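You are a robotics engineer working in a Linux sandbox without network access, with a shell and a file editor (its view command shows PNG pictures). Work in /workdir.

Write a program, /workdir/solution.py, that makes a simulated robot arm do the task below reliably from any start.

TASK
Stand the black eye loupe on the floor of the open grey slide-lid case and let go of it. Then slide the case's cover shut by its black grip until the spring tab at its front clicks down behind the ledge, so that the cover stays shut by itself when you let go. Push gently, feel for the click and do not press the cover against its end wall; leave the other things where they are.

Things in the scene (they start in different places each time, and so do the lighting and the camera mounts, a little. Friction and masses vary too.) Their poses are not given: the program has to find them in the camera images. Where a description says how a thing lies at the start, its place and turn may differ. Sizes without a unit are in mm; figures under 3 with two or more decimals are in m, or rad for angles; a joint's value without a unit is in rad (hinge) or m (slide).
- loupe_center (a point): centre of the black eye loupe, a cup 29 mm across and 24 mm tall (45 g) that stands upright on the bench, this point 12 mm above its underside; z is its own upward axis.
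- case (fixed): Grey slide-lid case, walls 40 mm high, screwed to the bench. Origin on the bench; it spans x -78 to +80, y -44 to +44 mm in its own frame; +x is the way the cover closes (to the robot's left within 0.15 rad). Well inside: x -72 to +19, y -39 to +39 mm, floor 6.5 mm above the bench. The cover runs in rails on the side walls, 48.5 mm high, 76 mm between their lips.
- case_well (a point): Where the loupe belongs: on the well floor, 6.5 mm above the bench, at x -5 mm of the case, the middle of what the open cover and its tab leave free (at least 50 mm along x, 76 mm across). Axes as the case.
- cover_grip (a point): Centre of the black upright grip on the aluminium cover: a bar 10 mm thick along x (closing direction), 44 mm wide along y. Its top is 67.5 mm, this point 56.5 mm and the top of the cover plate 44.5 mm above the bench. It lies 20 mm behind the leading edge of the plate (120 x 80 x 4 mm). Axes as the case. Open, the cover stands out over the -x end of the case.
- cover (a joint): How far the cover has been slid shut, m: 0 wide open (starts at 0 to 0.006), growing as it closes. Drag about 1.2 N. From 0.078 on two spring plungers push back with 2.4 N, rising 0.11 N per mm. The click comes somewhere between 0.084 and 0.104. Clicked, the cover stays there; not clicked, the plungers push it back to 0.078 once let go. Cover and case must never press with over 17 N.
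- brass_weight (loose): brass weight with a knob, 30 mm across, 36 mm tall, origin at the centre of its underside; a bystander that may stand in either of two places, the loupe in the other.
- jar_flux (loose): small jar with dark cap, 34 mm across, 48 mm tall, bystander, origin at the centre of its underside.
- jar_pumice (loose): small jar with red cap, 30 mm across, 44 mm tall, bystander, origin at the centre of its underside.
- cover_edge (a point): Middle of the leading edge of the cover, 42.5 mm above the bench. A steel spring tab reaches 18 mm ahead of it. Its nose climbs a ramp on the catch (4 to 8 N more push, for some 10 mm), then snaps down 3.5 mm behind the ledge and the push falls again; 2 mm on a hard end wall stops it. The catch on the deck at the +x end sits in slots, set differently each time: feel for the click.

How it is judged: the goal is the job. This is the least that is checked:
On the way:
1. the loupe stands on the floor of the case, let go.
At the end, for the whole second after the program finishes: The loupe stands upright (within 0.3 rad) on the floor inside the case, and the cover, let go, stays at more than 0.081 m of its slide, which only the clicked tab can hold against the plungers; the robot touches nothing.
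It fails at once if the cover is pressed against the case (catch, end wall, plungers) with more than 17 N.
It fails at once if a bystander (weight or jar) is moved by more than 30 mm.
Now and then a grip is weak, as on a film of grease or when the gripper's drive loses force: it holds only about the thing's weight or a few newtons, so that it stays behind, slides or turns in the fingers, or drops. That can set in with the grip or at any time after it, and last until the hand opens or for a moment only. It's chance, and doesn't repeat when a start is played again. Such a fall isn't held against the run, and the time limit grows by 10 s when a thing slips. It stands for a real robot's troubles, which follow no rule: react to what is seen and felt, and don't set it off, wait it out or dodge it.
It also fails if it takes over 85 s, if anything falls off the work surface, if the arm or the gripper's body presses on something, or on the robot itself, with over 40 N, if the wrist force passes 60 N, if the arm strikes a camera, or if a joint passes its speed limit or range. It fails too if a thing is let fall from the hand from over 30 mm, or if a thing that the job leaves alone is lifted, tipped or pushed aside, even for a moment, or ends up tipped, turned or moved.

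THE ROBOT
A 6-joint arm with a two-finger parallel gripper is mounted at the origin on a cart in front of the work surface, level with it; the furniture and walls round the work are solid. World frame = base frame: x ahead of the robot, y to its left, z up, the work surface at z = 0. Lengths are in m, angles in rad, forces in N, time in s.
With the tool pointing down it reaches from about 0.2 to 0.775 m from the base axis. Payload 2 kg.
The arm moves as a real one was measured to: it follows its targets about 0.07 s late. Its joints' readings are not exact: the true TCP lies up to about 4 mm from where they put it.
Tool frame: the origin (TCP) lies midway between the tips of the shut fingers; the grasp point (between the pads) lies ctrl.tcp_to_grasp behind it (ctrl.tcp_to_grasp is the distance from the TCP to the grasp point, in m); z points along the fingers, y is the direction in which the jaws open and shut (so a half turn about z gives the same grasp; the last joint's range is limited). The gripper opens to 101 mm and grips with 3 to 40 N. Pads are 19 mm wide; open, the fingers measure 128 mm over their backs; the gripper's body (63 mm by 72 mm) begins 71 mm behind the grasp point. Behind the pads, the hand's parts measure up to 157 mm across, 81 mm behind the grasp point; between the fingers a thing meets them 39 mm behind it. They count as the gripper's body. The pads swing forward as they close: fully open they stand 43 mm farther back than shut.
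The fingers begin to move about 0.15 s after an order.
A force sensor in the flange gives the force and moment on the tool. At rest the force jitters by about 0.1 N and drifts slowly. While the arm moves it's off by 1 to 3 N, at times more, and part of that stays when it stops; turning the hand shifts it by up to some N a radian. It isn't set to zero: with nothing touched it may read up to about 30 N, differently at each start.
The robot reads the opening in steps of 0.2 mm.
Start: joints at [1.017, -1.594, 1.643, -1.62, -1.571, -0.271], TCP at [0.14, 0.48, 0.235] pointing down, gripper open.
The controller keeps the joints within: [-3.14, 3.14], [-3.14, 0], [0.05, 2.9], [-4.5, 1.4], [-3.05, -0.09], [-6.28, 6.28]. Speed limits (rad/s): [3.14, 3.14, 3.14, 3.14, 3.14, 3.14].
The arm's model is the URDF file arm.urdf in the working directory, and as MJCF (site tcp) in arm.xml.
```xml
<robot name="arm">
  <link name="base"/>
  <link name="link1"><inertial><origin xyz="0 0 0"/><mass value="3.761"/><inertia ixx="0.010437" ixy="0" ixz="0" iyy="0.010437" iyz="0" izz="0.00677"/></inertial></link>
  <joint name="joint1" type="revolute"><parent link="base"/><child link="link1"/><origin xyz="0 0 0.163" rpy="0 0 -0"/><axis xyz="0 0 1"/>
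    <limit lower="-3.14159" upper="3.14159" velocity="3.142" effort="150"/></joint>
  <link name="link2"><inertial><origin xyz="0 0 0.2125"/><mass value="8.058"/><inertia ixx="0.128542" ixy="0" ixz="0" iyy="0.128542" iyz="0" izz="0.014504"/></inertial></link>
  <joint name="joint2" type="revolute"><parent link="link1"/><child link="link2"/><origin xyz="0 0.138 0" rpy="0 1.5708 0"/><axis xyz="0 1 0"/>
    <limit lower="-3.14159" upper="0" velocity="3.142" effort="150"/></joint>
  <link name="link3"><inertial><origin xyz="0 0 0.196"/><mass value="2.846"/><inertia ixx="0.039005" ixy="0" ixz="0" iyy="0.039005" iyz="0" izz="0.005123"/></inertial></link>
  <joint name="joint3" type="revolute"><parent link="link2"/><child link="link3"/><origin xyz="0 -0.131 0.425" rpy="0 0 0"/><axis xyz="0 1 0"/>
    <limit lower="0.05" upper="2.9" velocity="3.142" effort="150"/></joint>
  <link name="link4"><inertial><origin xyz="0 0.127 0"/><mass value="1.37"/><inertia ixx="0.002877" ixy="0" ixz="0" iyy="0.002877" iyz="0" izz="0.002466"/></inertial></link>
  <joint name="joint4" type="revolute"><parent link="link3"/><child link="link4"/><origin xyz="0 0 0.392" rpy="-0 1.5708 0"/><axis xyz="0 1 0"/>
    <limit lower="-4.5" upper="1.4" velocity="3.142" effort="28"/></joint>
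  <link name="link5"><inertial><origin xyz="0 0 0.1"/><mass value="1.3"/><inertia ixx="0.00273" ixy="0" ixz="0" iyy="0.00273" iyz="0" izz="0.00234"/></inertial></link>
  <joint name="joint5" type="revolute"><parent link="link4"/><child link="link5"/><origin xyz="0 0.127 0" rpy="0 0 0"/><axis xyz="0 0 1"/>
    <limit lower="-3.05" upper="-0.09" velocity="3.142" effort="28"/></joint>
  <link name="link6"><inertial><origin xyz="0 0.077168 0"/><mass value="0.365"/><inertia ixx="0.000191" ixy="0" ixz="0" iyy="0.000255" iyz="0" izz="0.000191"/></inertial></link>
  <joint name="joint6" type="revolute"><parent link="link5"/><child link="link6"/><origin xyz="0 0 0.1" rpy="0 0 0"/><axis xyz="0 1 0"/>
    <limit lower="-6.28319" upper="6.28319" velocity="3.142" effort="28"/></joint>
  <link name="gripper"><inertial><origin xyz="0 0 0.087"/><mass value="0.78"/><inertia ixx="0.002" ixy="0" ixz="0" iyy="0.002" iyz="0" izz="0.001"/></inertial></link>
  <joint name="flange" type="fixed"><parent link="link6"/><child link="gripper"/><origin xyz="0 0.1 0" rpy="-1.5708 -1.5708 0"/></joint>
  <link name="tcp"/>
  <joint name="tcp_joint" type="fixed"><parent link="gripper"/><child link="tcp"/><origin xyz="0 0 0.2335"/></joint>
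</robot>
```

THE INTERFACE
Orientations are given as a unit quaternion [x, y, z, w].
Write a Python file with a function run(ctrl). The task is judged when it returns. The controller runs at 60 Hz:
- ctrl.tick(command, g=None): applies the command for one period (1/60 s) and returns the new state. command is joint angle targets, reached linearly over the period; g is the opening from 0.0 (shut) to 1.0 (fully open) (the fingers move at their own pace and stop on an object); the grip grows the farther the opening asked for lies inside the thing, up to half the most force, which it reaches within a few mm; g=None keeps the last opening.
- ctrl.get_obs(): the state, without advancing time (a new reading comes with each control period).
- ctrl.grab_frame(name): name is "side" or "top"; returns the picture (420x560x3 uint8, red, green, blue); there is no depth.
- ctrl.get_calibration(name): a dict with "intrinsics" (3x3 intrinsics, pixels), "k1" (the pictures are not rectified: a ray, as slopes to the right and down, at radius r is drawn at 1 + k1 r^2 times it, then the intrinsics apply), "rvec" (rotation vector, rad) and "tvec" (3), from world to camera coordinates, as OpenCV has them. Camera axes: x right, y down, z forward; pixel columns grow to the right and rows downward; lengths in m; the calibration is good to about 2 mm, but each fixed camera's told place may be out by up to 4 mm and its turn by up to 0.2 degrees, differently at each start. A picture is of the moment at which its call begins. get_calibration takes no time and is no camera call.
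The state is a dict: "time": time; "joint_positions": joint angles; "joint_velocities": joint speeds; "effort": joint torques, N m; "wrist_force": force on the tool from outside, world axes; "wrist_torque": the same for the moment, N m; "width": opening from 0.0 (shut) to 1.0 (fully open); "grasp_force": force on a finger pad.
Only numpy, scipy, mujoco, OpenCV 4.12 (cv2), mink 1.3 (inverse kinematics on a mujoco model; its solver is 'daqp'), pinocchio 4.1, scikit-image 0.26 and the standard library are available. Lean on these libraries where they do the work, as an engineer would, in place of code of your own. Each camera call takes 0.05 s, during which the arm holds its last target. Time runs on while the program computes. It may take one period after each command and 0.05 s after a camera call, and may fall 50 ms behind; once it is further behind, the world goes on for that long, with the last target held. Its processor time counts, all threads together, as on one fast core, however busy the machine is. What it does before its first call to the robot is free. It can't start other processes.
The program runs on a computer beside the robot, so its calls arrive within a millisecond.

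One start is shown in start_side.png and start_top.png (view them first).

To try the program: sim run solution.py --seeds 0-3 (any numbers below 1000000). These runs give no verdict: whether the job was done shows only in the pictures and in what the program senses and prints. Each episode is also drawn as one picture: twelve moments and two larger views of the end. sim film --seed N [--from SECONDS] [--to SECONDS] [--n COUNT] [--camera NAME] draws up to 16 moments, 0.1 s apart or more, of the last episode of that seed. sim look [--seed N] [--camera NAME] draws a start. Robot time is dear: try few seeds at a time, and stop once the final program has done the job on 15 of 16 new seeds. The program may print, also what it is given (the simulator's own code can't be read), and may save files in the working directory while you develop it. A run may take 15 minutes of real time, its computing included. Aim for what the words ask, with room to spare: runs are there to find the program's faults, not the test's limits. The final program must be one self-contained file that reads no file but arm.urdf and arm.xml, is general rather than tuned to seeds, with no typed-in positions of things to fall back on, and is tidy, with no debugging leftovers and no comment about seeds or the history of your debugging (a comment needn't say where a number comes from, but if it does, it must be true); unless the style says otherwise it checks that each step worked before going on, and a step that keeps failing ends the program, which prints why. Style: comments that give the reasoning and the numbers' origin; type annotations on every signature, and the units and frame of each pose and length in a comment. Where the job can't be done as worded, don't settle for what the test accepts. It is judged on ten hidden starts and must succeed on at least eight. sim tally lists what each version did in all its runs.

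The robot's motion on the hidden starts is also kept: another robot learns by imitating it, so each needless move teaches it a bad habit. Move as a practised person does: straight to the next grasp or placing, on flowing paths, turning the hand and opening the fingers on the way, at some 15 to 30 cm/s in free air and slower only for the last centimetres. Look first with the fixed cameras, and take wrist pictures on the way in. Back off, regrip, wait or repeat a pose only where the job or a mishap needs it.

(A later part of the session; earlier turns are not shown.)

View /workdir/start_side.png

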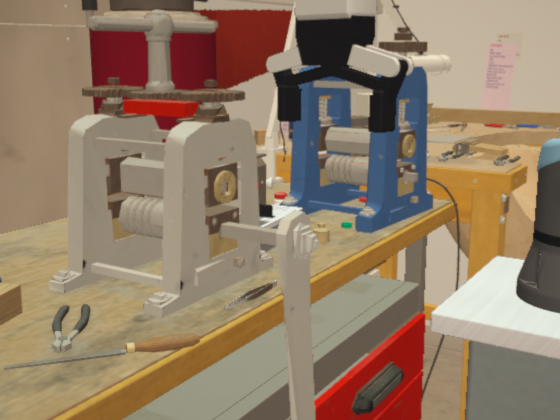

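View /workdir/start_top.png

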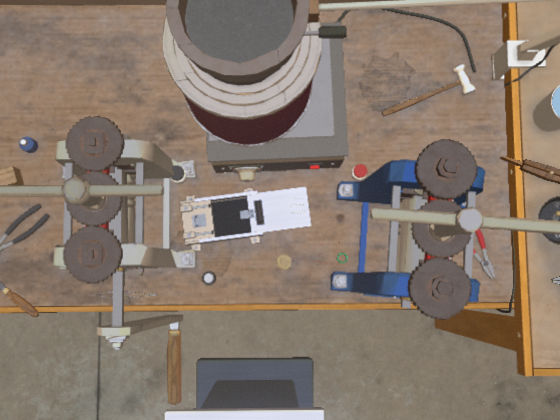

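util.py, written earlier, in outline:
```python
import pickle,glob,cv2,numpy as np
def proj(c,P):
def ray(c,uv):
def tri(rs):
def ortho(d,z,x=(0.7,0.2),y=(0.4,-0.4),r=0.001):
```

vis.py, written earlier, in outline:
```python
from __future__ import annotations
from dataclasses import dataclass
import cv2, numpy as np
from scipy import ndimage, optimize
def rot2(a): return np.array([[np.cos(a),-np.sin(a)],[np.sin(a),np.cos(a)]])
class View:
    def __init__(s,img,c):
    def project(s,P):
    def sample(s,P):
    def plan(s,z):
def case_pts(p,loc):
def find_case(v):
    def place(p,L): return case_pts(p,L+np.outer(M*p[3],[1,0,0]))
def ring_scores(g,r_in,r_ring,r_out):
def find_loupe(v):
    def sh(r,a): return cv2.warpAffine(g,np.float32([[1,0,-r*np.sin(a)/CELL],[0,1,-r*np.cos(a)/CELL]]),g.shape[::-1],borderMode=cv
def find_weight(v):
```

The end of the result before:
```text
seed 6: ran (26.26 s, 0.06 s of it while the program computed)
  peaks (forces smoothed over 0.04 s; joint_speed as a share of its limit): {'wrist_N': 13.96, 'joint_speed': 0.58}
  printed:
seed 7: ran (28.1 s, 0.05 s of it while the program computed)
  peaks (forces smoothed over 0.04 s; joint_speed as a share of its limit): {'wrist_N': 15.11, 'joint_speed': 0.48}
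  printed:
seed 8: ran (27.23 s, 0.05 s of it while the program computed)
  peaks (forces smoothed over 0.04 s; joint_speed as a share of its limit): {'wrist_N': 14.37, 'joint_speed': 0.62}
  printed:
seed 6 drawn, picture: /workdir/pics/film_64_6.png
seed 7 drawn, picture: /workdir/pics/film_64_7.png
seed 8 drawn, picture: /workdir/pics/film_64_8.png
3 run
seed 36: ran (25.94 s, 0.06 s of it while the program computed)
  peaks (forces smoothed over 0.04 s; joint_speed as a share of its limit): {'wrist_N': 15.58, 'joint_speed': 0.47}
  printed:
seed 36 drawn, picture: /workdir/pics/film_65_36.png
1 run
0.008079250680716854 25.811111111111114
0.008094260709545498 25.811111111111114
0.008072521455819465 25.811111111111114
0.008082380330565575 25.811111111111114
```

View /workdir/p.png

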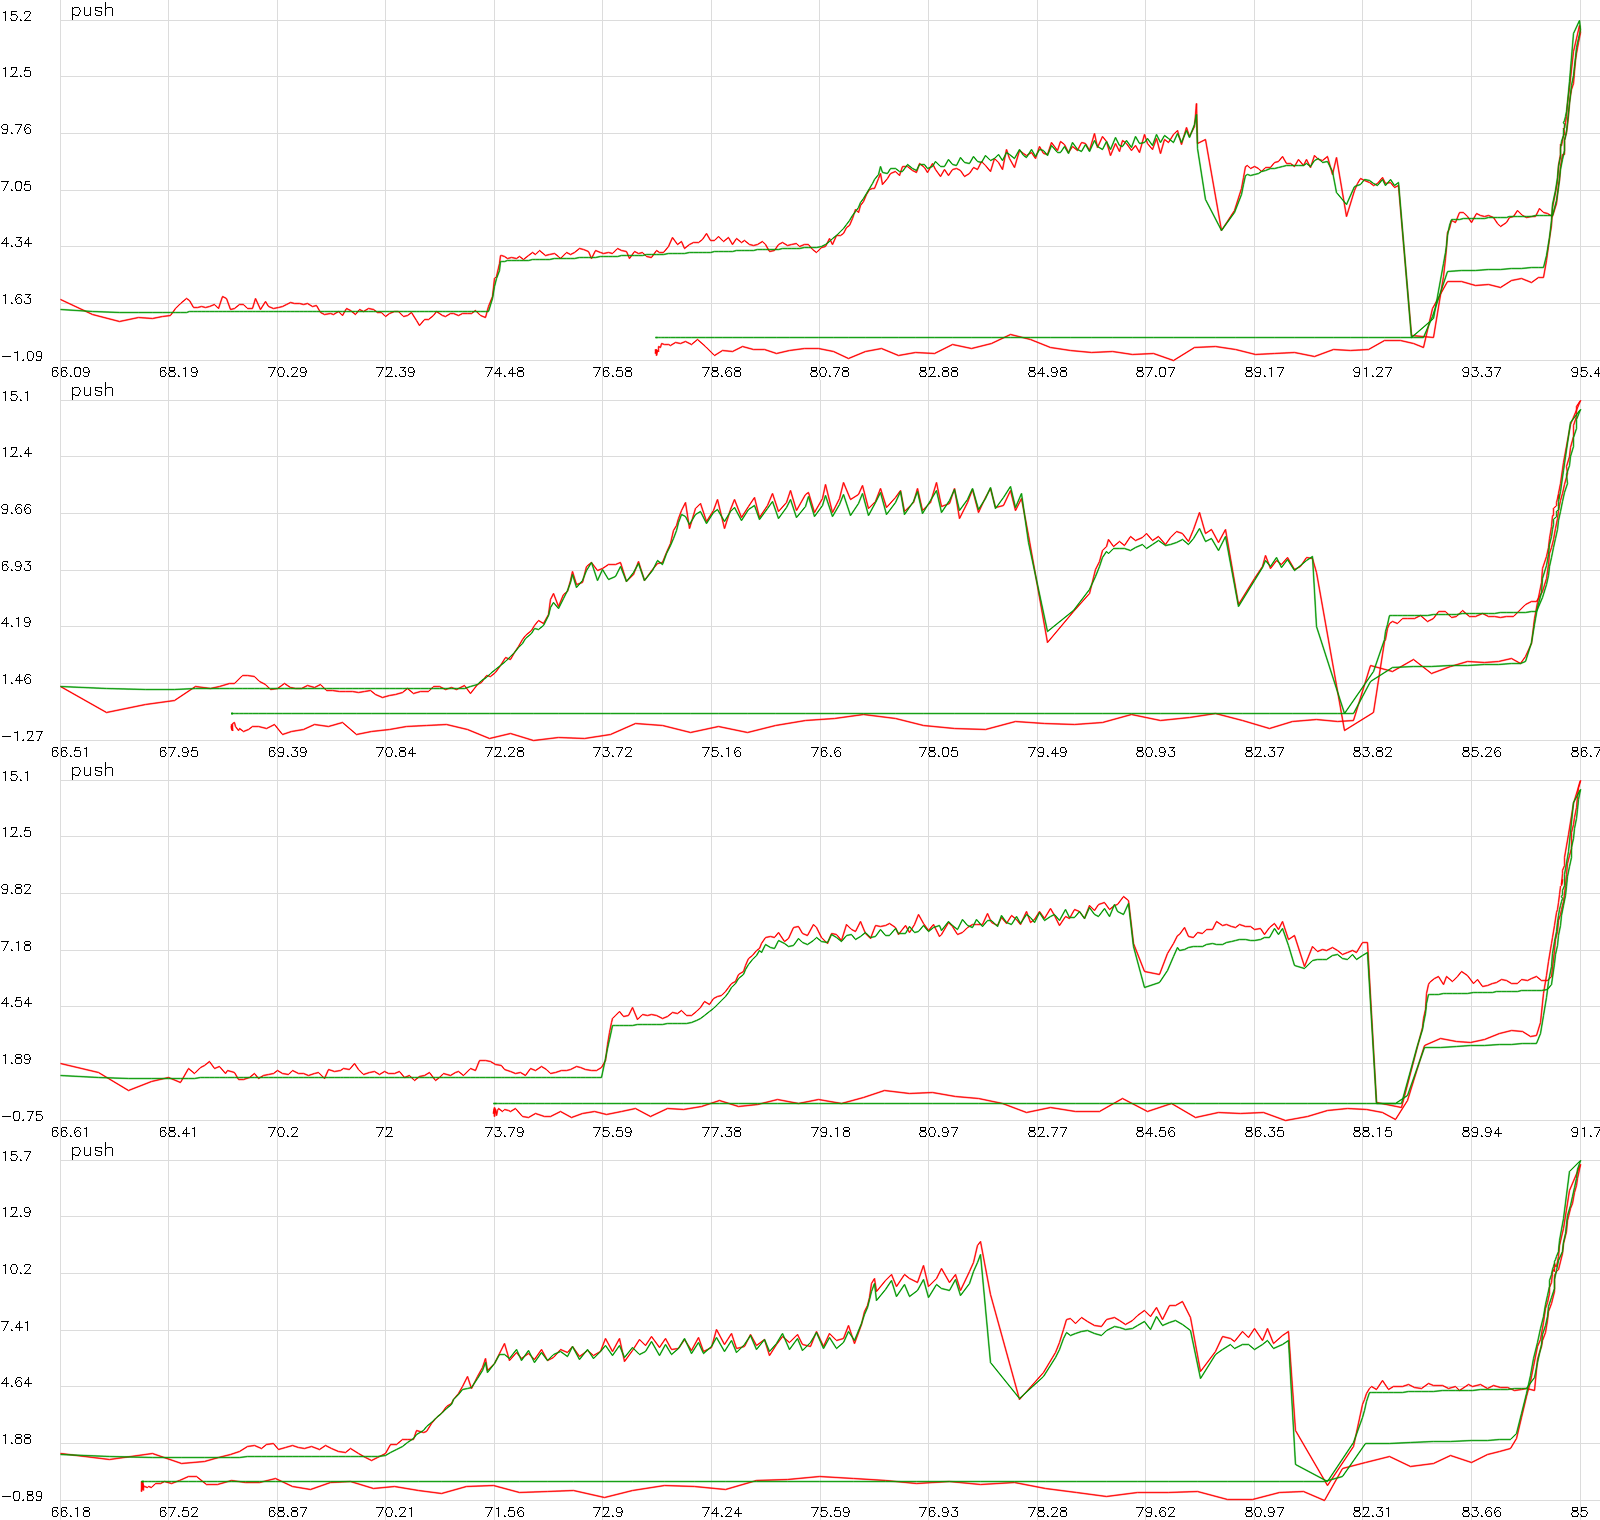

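```bash
cd /workdir; cat > cap.py <<'E'
from util import *
from vis import *
np.set_printoptions(precision=1,suppress=True,linewidth=200)
def cap(v,tcp,H):
    c=np.r_[tcp[:2],tcp[2]+H];tint=(v.rgb[...,1]+v.rgb[...,2])/2-v.rgb[...,0]; tint=tint/(v.grey+30)
    A=np.linspace(0,2*np.pi,48,endpoint=False);U=np.c_[np.cos(A),np.sin(A),0*A];r=np.arange(.025,.052,.00025)
    for it in range(2):
        uv=v.project(c+r[None,:,None]*U[:,None]);pr=ndimage.map_coordinates(v.grey if 0 else v.rgb[...,1]+v.rgb[...,2]-2*v.rgb[...,0],[uv[...,1],uv[...,0]],order=1)
        d=ndimage.gaussian_filter1d(pr,3,axis=1,order=1);hit=c[:2]+r[d.argmin(1)][:,None]*U[:,:2]
        f=optimize.least_squares(lambda p:np.linalg.norm(hit-p[:2],axis=1)-p[2],np.r_[c[:2],.038],loss='cauchy',f_scale=.0007);c[:2]=f.x[:2]
    return (c[:2]-tcp[:2])*1e3,f.x[2]*1e3,np.median(abs(f.fun))*1e3
for k in range(1,5):
  e=pickle.load(open(f'data/e{k}.pk','rb'));p=e['p'];print(k,p*1e3)
  for n,d in e['S'].items():
    v=View(*d['top']);print('  ',n,d['tcp']*1e3,*['| %s %s r%.1f %.1f'%(c[0],c[0]@rot2(p[2]),c[1],c[2]) for c in [cap(v,d['tcp'],H) for H in(.35,.375)]])
  v=View(*e['S']['behind']['top']);l=find_loupe(v);print('  loupe',l[0]*100,(l[1]-p[:2])@rot2(p[2])*1e3)
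E
python cap.py
```

```text
1 [ 522.4   -0.1 1487.1    0.1]
   hover [434.  34.  60.] | [-6.   1.7] [1.2 6.1] r39.6 0.6 | [-5.9 -0.4] [-0.9  5.9] r38.5 0.5
   down [434.  34.   8.] | [-6.3  1.8] [1.2 6.4] r39.4 0.6 | [-6.2 -0.2] [-0.7  6.2] r38.5 0.6
   grasp [434.1  34.    8.3] | [-6.4  1.7] [1.2 6.5] r39.5 0.5 | [-6.3 -0.2] [-0.7  6.3] r38.6 0.6
   over [521.8  -7.1  75. ] | [-4.6  2.9] [2.5 4.8] r38.9 0.4 | [-6.9  1.9] [1.3 7. ] r37.8 0.4
   placed [521.9  -7.1  13.9] | [-4.7  2.7] [2.3 4.9] r38.9 0.3 | [-6.9  1.8] [1.2 7. ] r37.9 0.3
   behind [ 513.8 -102.1   53. ] | [-3.6  2.2] [1.9 3.7] r38.7 0.4 | [-5.6  3.7] [3.2 5.9] r37.8 0.4
   end [300.3  49.9 150. ] | [-6.7  2.2] [1.7 6.8] r41.2 1.2 | [-2.7 -0.6] [-0.8  2.7] r39.9 1.1
  loupe -0.013613701 [108.9 -28.6]
2 [ 526.6    4.1 1534.9   -0.1]
   hover [430. -92.  60.] | [-3.8  3.1] [3.  3.9] r38.9 0.3 | [-4.2  3.6] [3.5 4.3] r37.9 0.3
   down [430. -92.   8.] | [-3.7  3.2] [3.  3.8] r39.0 0.3 | [-4.   3.5] [3.4 4.1] r38.0 0.3
   grasp [430.1 -92.    8.3] | [-3.8  3.2] [3.1 3.9] r39.0 0.3 | [-4.1  3.6] [3.5 4.3] r38.0 0.3
   over [526.3  -2.9  75. ] | [-2.7  4.1] [4.  2.8] r39.1 0.3 | [-5.5  2.2] [2.  5.6] r38.1 0.3
   placed [526.4  -2.9  13.9] | [-3.   3.9] [3.8 3.1] r39.1 0.3 | [-5.6  2.1] [1.9 5.7] r38.1 0.4
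   behind [522.9 -98.4  53. ] | [-1.9  3.5] [3.4 2. ] r38.7 0.3 | [-4.6  4. ] [3.9 4.8] r37.8 0.3
   end [300.3  49.9 150. ] | [-5.7  3. ] [2.8 5.8] r41.2 1.1 | [-2.4 -0.7] [-0.8  2.4] r40.1 1.1
  loupe 0.41458607 [191.6 121.5]
3 [ 511.5  -13.4 1654.6   -0. ]
   hover [ 428. -102.   60.] | [-3.1  0.9] [1.1 3. ] r39.0 0.3 | [-3.6  2.3] [2.6 3.4] r38.0 0.3
   down [ 428. -102.    8.] | [-3.3  0.8] [1.1 3.2] r39.0 0.4 | [-3.7  2.2] [2.5 3.5] r38.1 0.3
   grasp [ 428.1 -102.     8.2] | [-3.3  0.9] [1.2 3.2] r38.9 0.3 | [-3.8  2.2] [2.6 3.6] r38.0 0.3
   over [512.1 -20.4  75. ] | [-1.8  1.3] [1.5 1.7] r39.1 0.3 | [-4.6  0.6] [1.  4.5] r38.1 0.3
   placed [512.2 -20.4  14. ] | [-2.2  1.2] [1.4 2.1] r39.0 0.3 | [-4.8  0.5] [0.9 4.8] r38.1 0.2
   behind [ 520.1 -115.6   53. ] | [-1.   0.3] [0.4 0.9] r39.0 0.5 | [-3.9  2.1] [2.4 3.7] r38.0 0.4
   end [300.3  49.9 150. ] | [-5.7  1.6] [2.1 5.6] r40.4 0.9 | [-2.4 -1.3] [-1.1  2.5] r39.5 0.9
  loupe -0.26156902 [-123.4  -28.2]
4 [ 512.2  -85.4 1539.6    2.2]
   hover [468.  66.  60.] | [-3.5  0.8] [0.7 3.5] r39.6 0.6 | [-5.2 -2.3] [-2.5  5.1] r38.5 0.5
   down [468.  66.   8.] | [-3.8  0.9] [0.7 3.8] r39.3 0.5 | [-5.3 -2.3] [-2.5  5.3] r38.3 0.5
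   grasp [468.1  66.    8.3] | [-3.8  0.6] [0.5 3.8] r39.5 0.7 | [-5.3 -2.5] [-2.6  5.3] r38.5 0.5
   over [511.9 -92.4  75. ] | [-1.8 -0. ] [-0.1  1.8] r38.8 0.3 | [-4.6  0.8] [0.6 4.7] r37.8 0.3
   placed [512.  -92.5  14. ] | [-2.2 -0. ] [-0.1  2.2] r38.8 0.4 | [-4.9  0.8] [0.6 4.9] r37.8 0.4
   behind [ 509.  -185.7   53. ] | [-0.7 -1.1] [-1.1  0.6] r39.3 0.5 | [-3.4  2. ] [1.9 3.4] r38.3 0.4
   end [300.3  49.8 150. ] | [-5.5 -0. ] [-0.2  5.5] r40.6 1.1 | [-2.5 -3.1] [-3.2  2.4] r39.4 1.0
  loupe 2.5110602 [318.5 -95.9]
```

```bash
cd /workdir; sed -i '/^for k in range(1,5)/,$d' cap.py; cat > t.py <<'E'
from cap import *
T=[]
for k in range(1,5):
  e=pickle.load(open(f'data/e{k}.pk','rb'));p=e['p'];S=e['S']
  v=View(*S['behind']['top']);X,Y=np.meshgrid(np.arange(-.03,.0155,.00025),np.arange(-.03,.03,.00025))
  g=v.sample(case_pts(p,np.c_[X.ravel(),Y.ravel(),X.ravel()*0+.029])).reshape(X.shape);T.append(g)
  m=g>(g.max()+np.median(g))/2
  print(k,'loupe-cmd',np.array([X[m].mean()+.007,Y[m].mean()])*1e3,np.sqrt(m.sum()/np.pi)/4,[cap(View(*S[n]['top']),S[n]['tcp'],.36)[0]@rot2(p[2]) for n in('hover','placed','behind')], 'grasp',(e['l']-find_loupe(View(*S['hover']['top']))[1]*0)*1e3)
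cv2.imwrite('m0.png',np.hstack(T))
E
python t.py
```

```text
1 loupe-cmd [1.2 4.2] 9.857184829230002 [array([0.3, 6. ]), array([1.9, 5.7]), array([2.4, 4.6])] grasp [434.  34.]
2 loupe-cmd [-0.3  3.5] 9.564219965165316 [array([3.2, 4.1]), array([3. , 4.1]), array([3.6, 3.1])] grasp [430. -92.]
3 loupe-cmd [-0.6  3.5] 9.821801763504244 [array([1.8, 3.2]), array([1.2, 3.2]), array([1.2, 2. ])] grasp [ 428. -102.]
4 loupe-cmd [1.4 3.7] 9.606767022542641 [array([-0.7,  4.1]), array([0.2, 3.3]), array([0.1, 1.8])] grasp [468.  66.]
[ WARN:0@0.516] global loadsave.cpp:1063 imwrite_ Unsupported depth image for selected encoder is fallbacked to CV_8U.
```

```bash
cd /workdir; cat > t.py <<'E'
from util import *
from vis import *
def clutter(v,p):
    im=np.log(cv2.GaussianBlur(v.plan(.02),(0,0),.8)+10)
    loc=(GRID-p[:2])@rot2(p[2]);near=(abs(loc[...,0])<.13)&(loc[...,1]>.055)&(loc[...,1]<.11)
    X=im[near];keep=np.linalg.norm(X-np.median(X,0),axis=1)<.25
    for _ in range(4):
        mu=X[keep].mean(0);W=np.linalg.inv(np.cov(X[keep].T)+np.eye(3)*.005**2);keep=((X-mu)@W*(X-mu)).sum(1)<3.2**2
    d=np.sqrt(((im-mu)@W*(im-mu)).sum(2))
    return ndimage.binary_opening(ndimage.binary_closing(d>5,np.ones((2,2))),np.ones((4,4)))
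T=[]
for d in D:
    v=View(*d['top']);p=find_case(v)[1];m=clutter(v,p);im=v.plan(.02).astype('u1');im[m]=im[m]//2+np.uint8([0,0,120]);T.append(im[15:125,50:250][::-1,::-1])
cv2.imwrite('m0.png',cv2.resize(np.vstack([np.hstack(T[i*6:i*6+6]) for i in range(10)]),None,fx=1.6,fy=1.6)[...,::-1])
E
python t.py
```

View /workdir/m0.png

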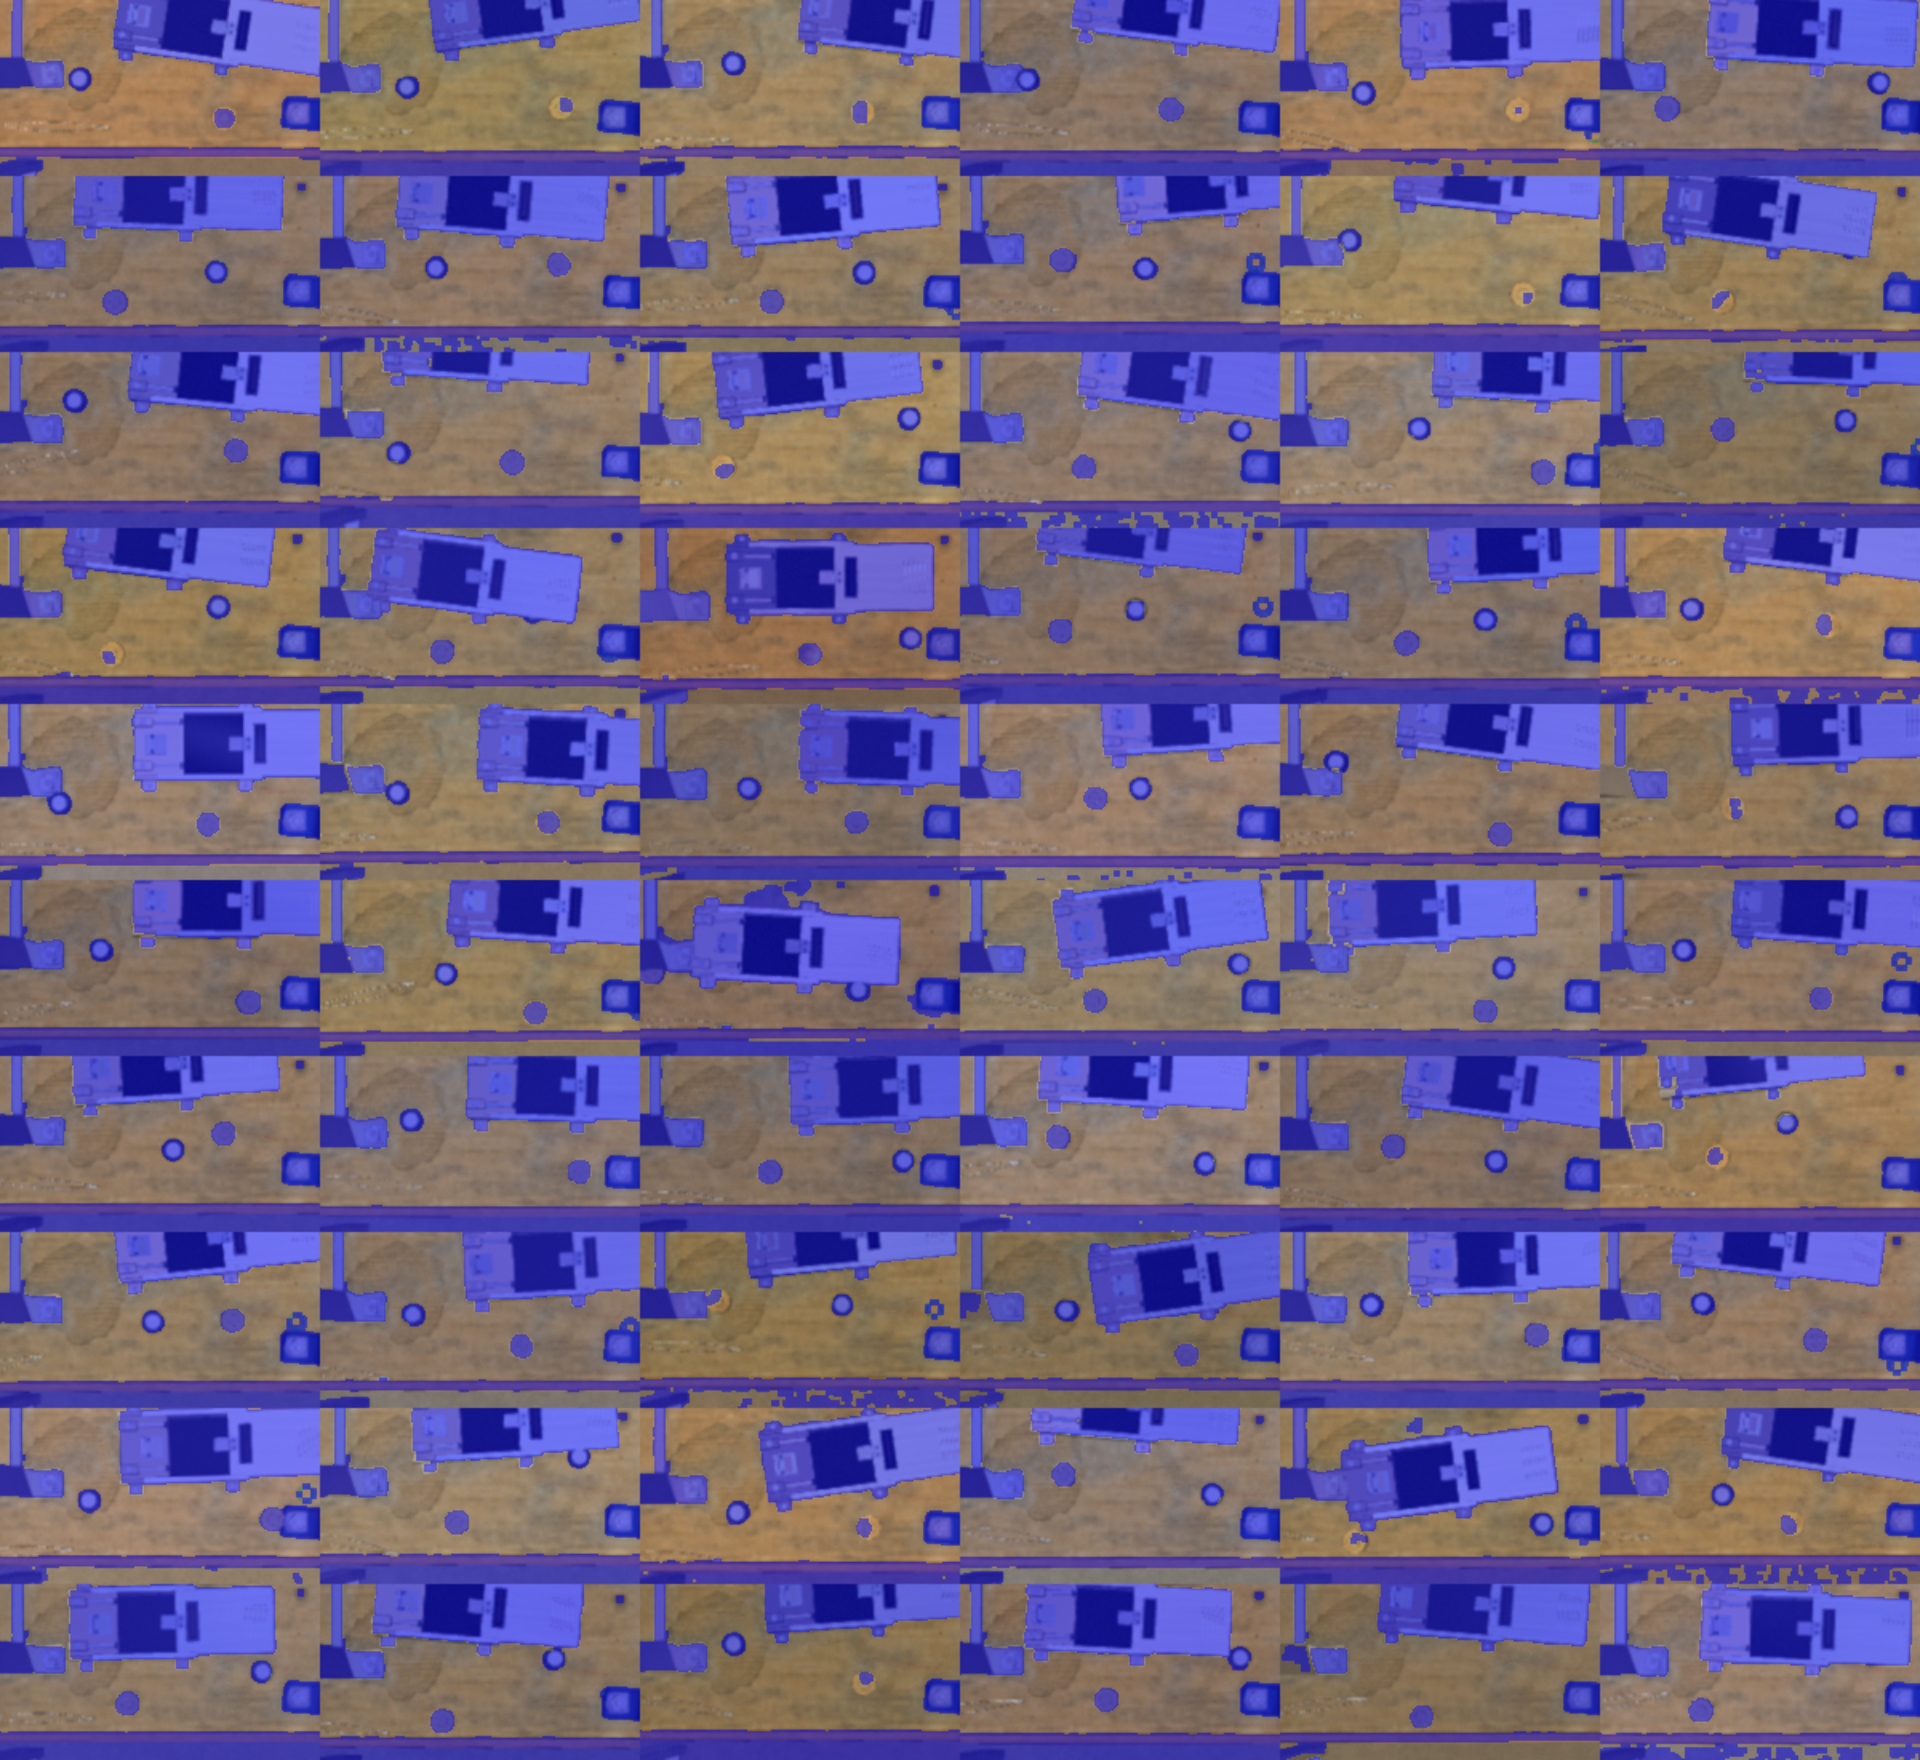

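```bash
cd /workdir; python - <<'E'
from util import *
e=pickle.load(open('data/e4.pk','rb'));S=e['S']
T=[cv2.resize(S[n]['side'][0][:260,200:460],None,fx=3,fy=3,interpolation=cv2.INTER_CUBIC) for n in('down','behind')]
U=[cv2.resize(S[n]['top'][0][110:370,240:500],None,fx=3,fy=3,interpolation=cv2.INTER_CUBIC) for n in('down','behind')]
cv2.imwrite('m0.png',np.vstack([np.hstack(T),np.hstack(U)])[...,::-1])
L=e['log'];i=np.searchsorted(L[:,0],S['behind']['obs']['time']);print(L[i-100:i+10:10,5:8]-L[i-100:i+10:10,1:4])
E
```

View /workdir/m0.png

```text
[[ 2.29549460e-04  6.82147394e-03  2.95052843e-05]
 [ 3.61995973e-04  1.07591406e-02  1.76059639e-05]
 [ 3.56416666e-04  1.01085428e-02  1.10379059e-05]
 [-9.98671468e-04  6.66101554e-03 -1.63265200e-03]
 [-1.44990943e-03  1.34111320e-03 -2.20368783e-03]
 [-1.48724063e-03  6.47754050e-04 -1.09650287e-03]
 [ 5.06426833e-05 -8.11596853e-05  3.92842599e-03]
 [ 2.99159373e-05  1.69872079e-06  4.59426501e-03]
 [-8.03311386e-05  4.65398254e-05  2.16067985e-03]
 [-6.19179593e-05  4.64300473e-05 -1.04051522e-05]
 [ 2.04577862e-08 -8.39059807e-06 -3.28647993e-06]]
```

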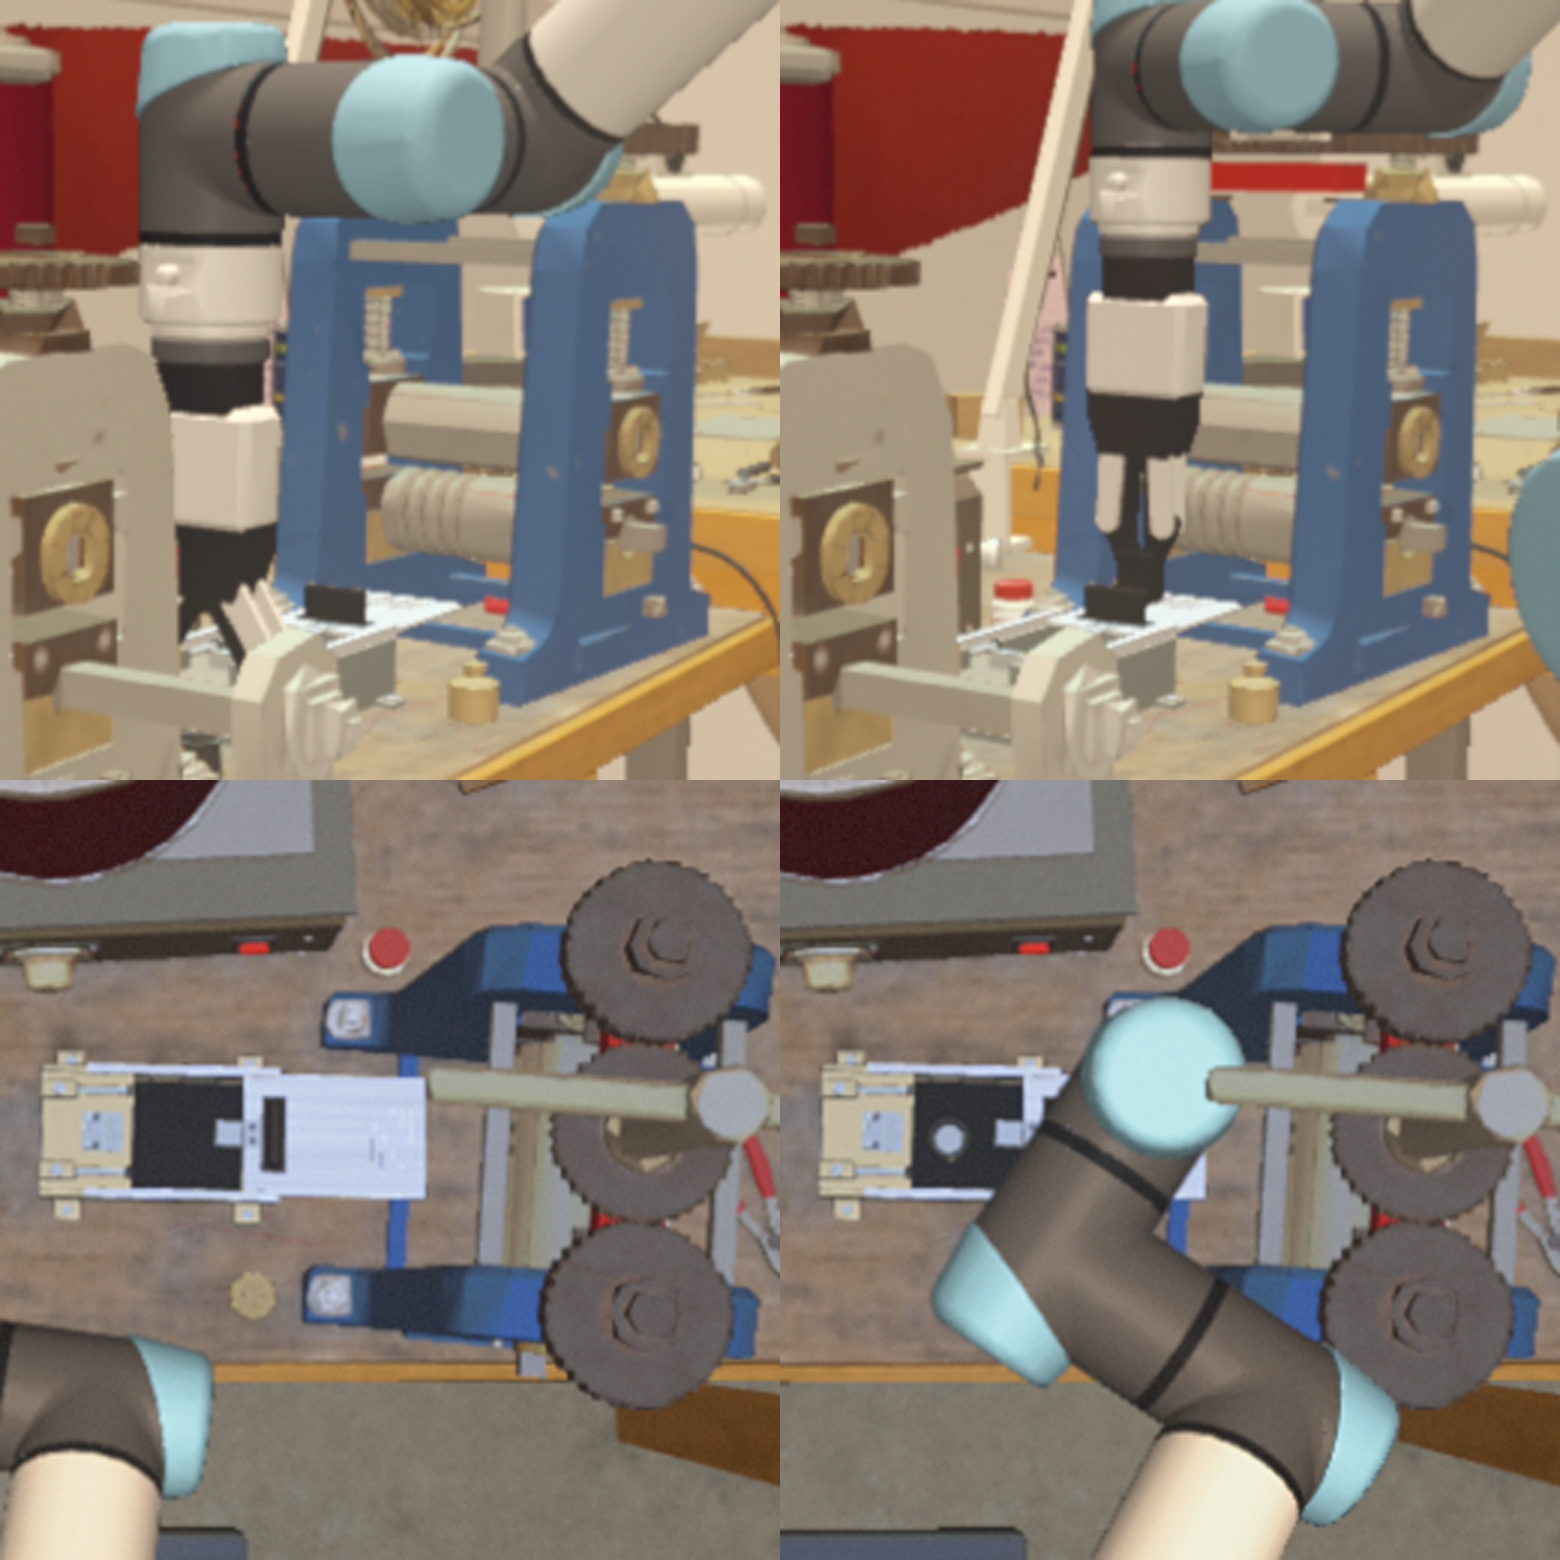

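```bash
cd /workdir; python - <<'E'
from util import *
e=pickle.load(open('data/e4.pk','rb'));S=e['S'];L=e['log'];i=np.searchsorted(L[:,0],S['behind']['obs']['time'])
np.set_printoptions(precision=1,suppress=True);print(np.c_[L[i-85:i-40:3,5:8],L[i-85:i-40:3,5:8]-L[i-85:i-40:3,1:4]]*1e3)
T=[]
for z,y in((.376,(.26,.04)),(.48,(-.14,-.36))):
  m=np.median([ortho(d,z,(.62,.42),y,.00025)[:800,:880] for d in D],0).astype('u1').copy()
  for x in np.arange(.44,.62,.02):cv2.putText(m,'-%.2f'%x,(0,int((.62-x)*4000)+4),0,.5,(255,255,0))
  for k in np.arange(0,.22,.02):cv2.putText(m,'|%.2f'%(y[0]-k),(int(k*4000),400),0,.5,(255,255,0))
  T.append(m)
cv2.imwrite('m0.png',np.hstack(T)[...,::-1])
E
```

View /workdir/m0.png

```text
[[ 510.5 -138.2   85.     0.4   11.1   -0. ]
 [ 510.3 -147.    85.     0.4   10.6    0. ]
 [ 510.  -155.5   85.     0.3    9.8    0. ]
 [ 509.8 -163.3   85.     0.3    8.5    0. ]
 [ 508.9 -169.3   84.2   -0.4    7.9   -0.8]
 [ 508.2 -174.5   83.4   -1.     6.7   -1.6]
 [ 508.1 -178.9   83.2   -1.     4.9   -1.8]
 [ 507.8 -182.2   83.1   -1.2    3.    -1.9]
 [ 507.6 -184.    82.9   -1.4    1.6   -2.1]
 [ 507.5 -184.7   82.7   -1.6    0.9   -2.3]
 [ 507.4 -184.8   82.5   -1.7    0.8   -2.3]
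 [ 507.4 -184.9   82.4   -1.7    0.7   -1.8]
 [ 507.7 -185.1   82.2   -1.4    0.6   -0.7]
 [ 508.3 -185.4   81.8   -0.7    0.2    1.1]
 [ 508.9 -185.7   80.8   -0.1   -0.1    2.9]]
```

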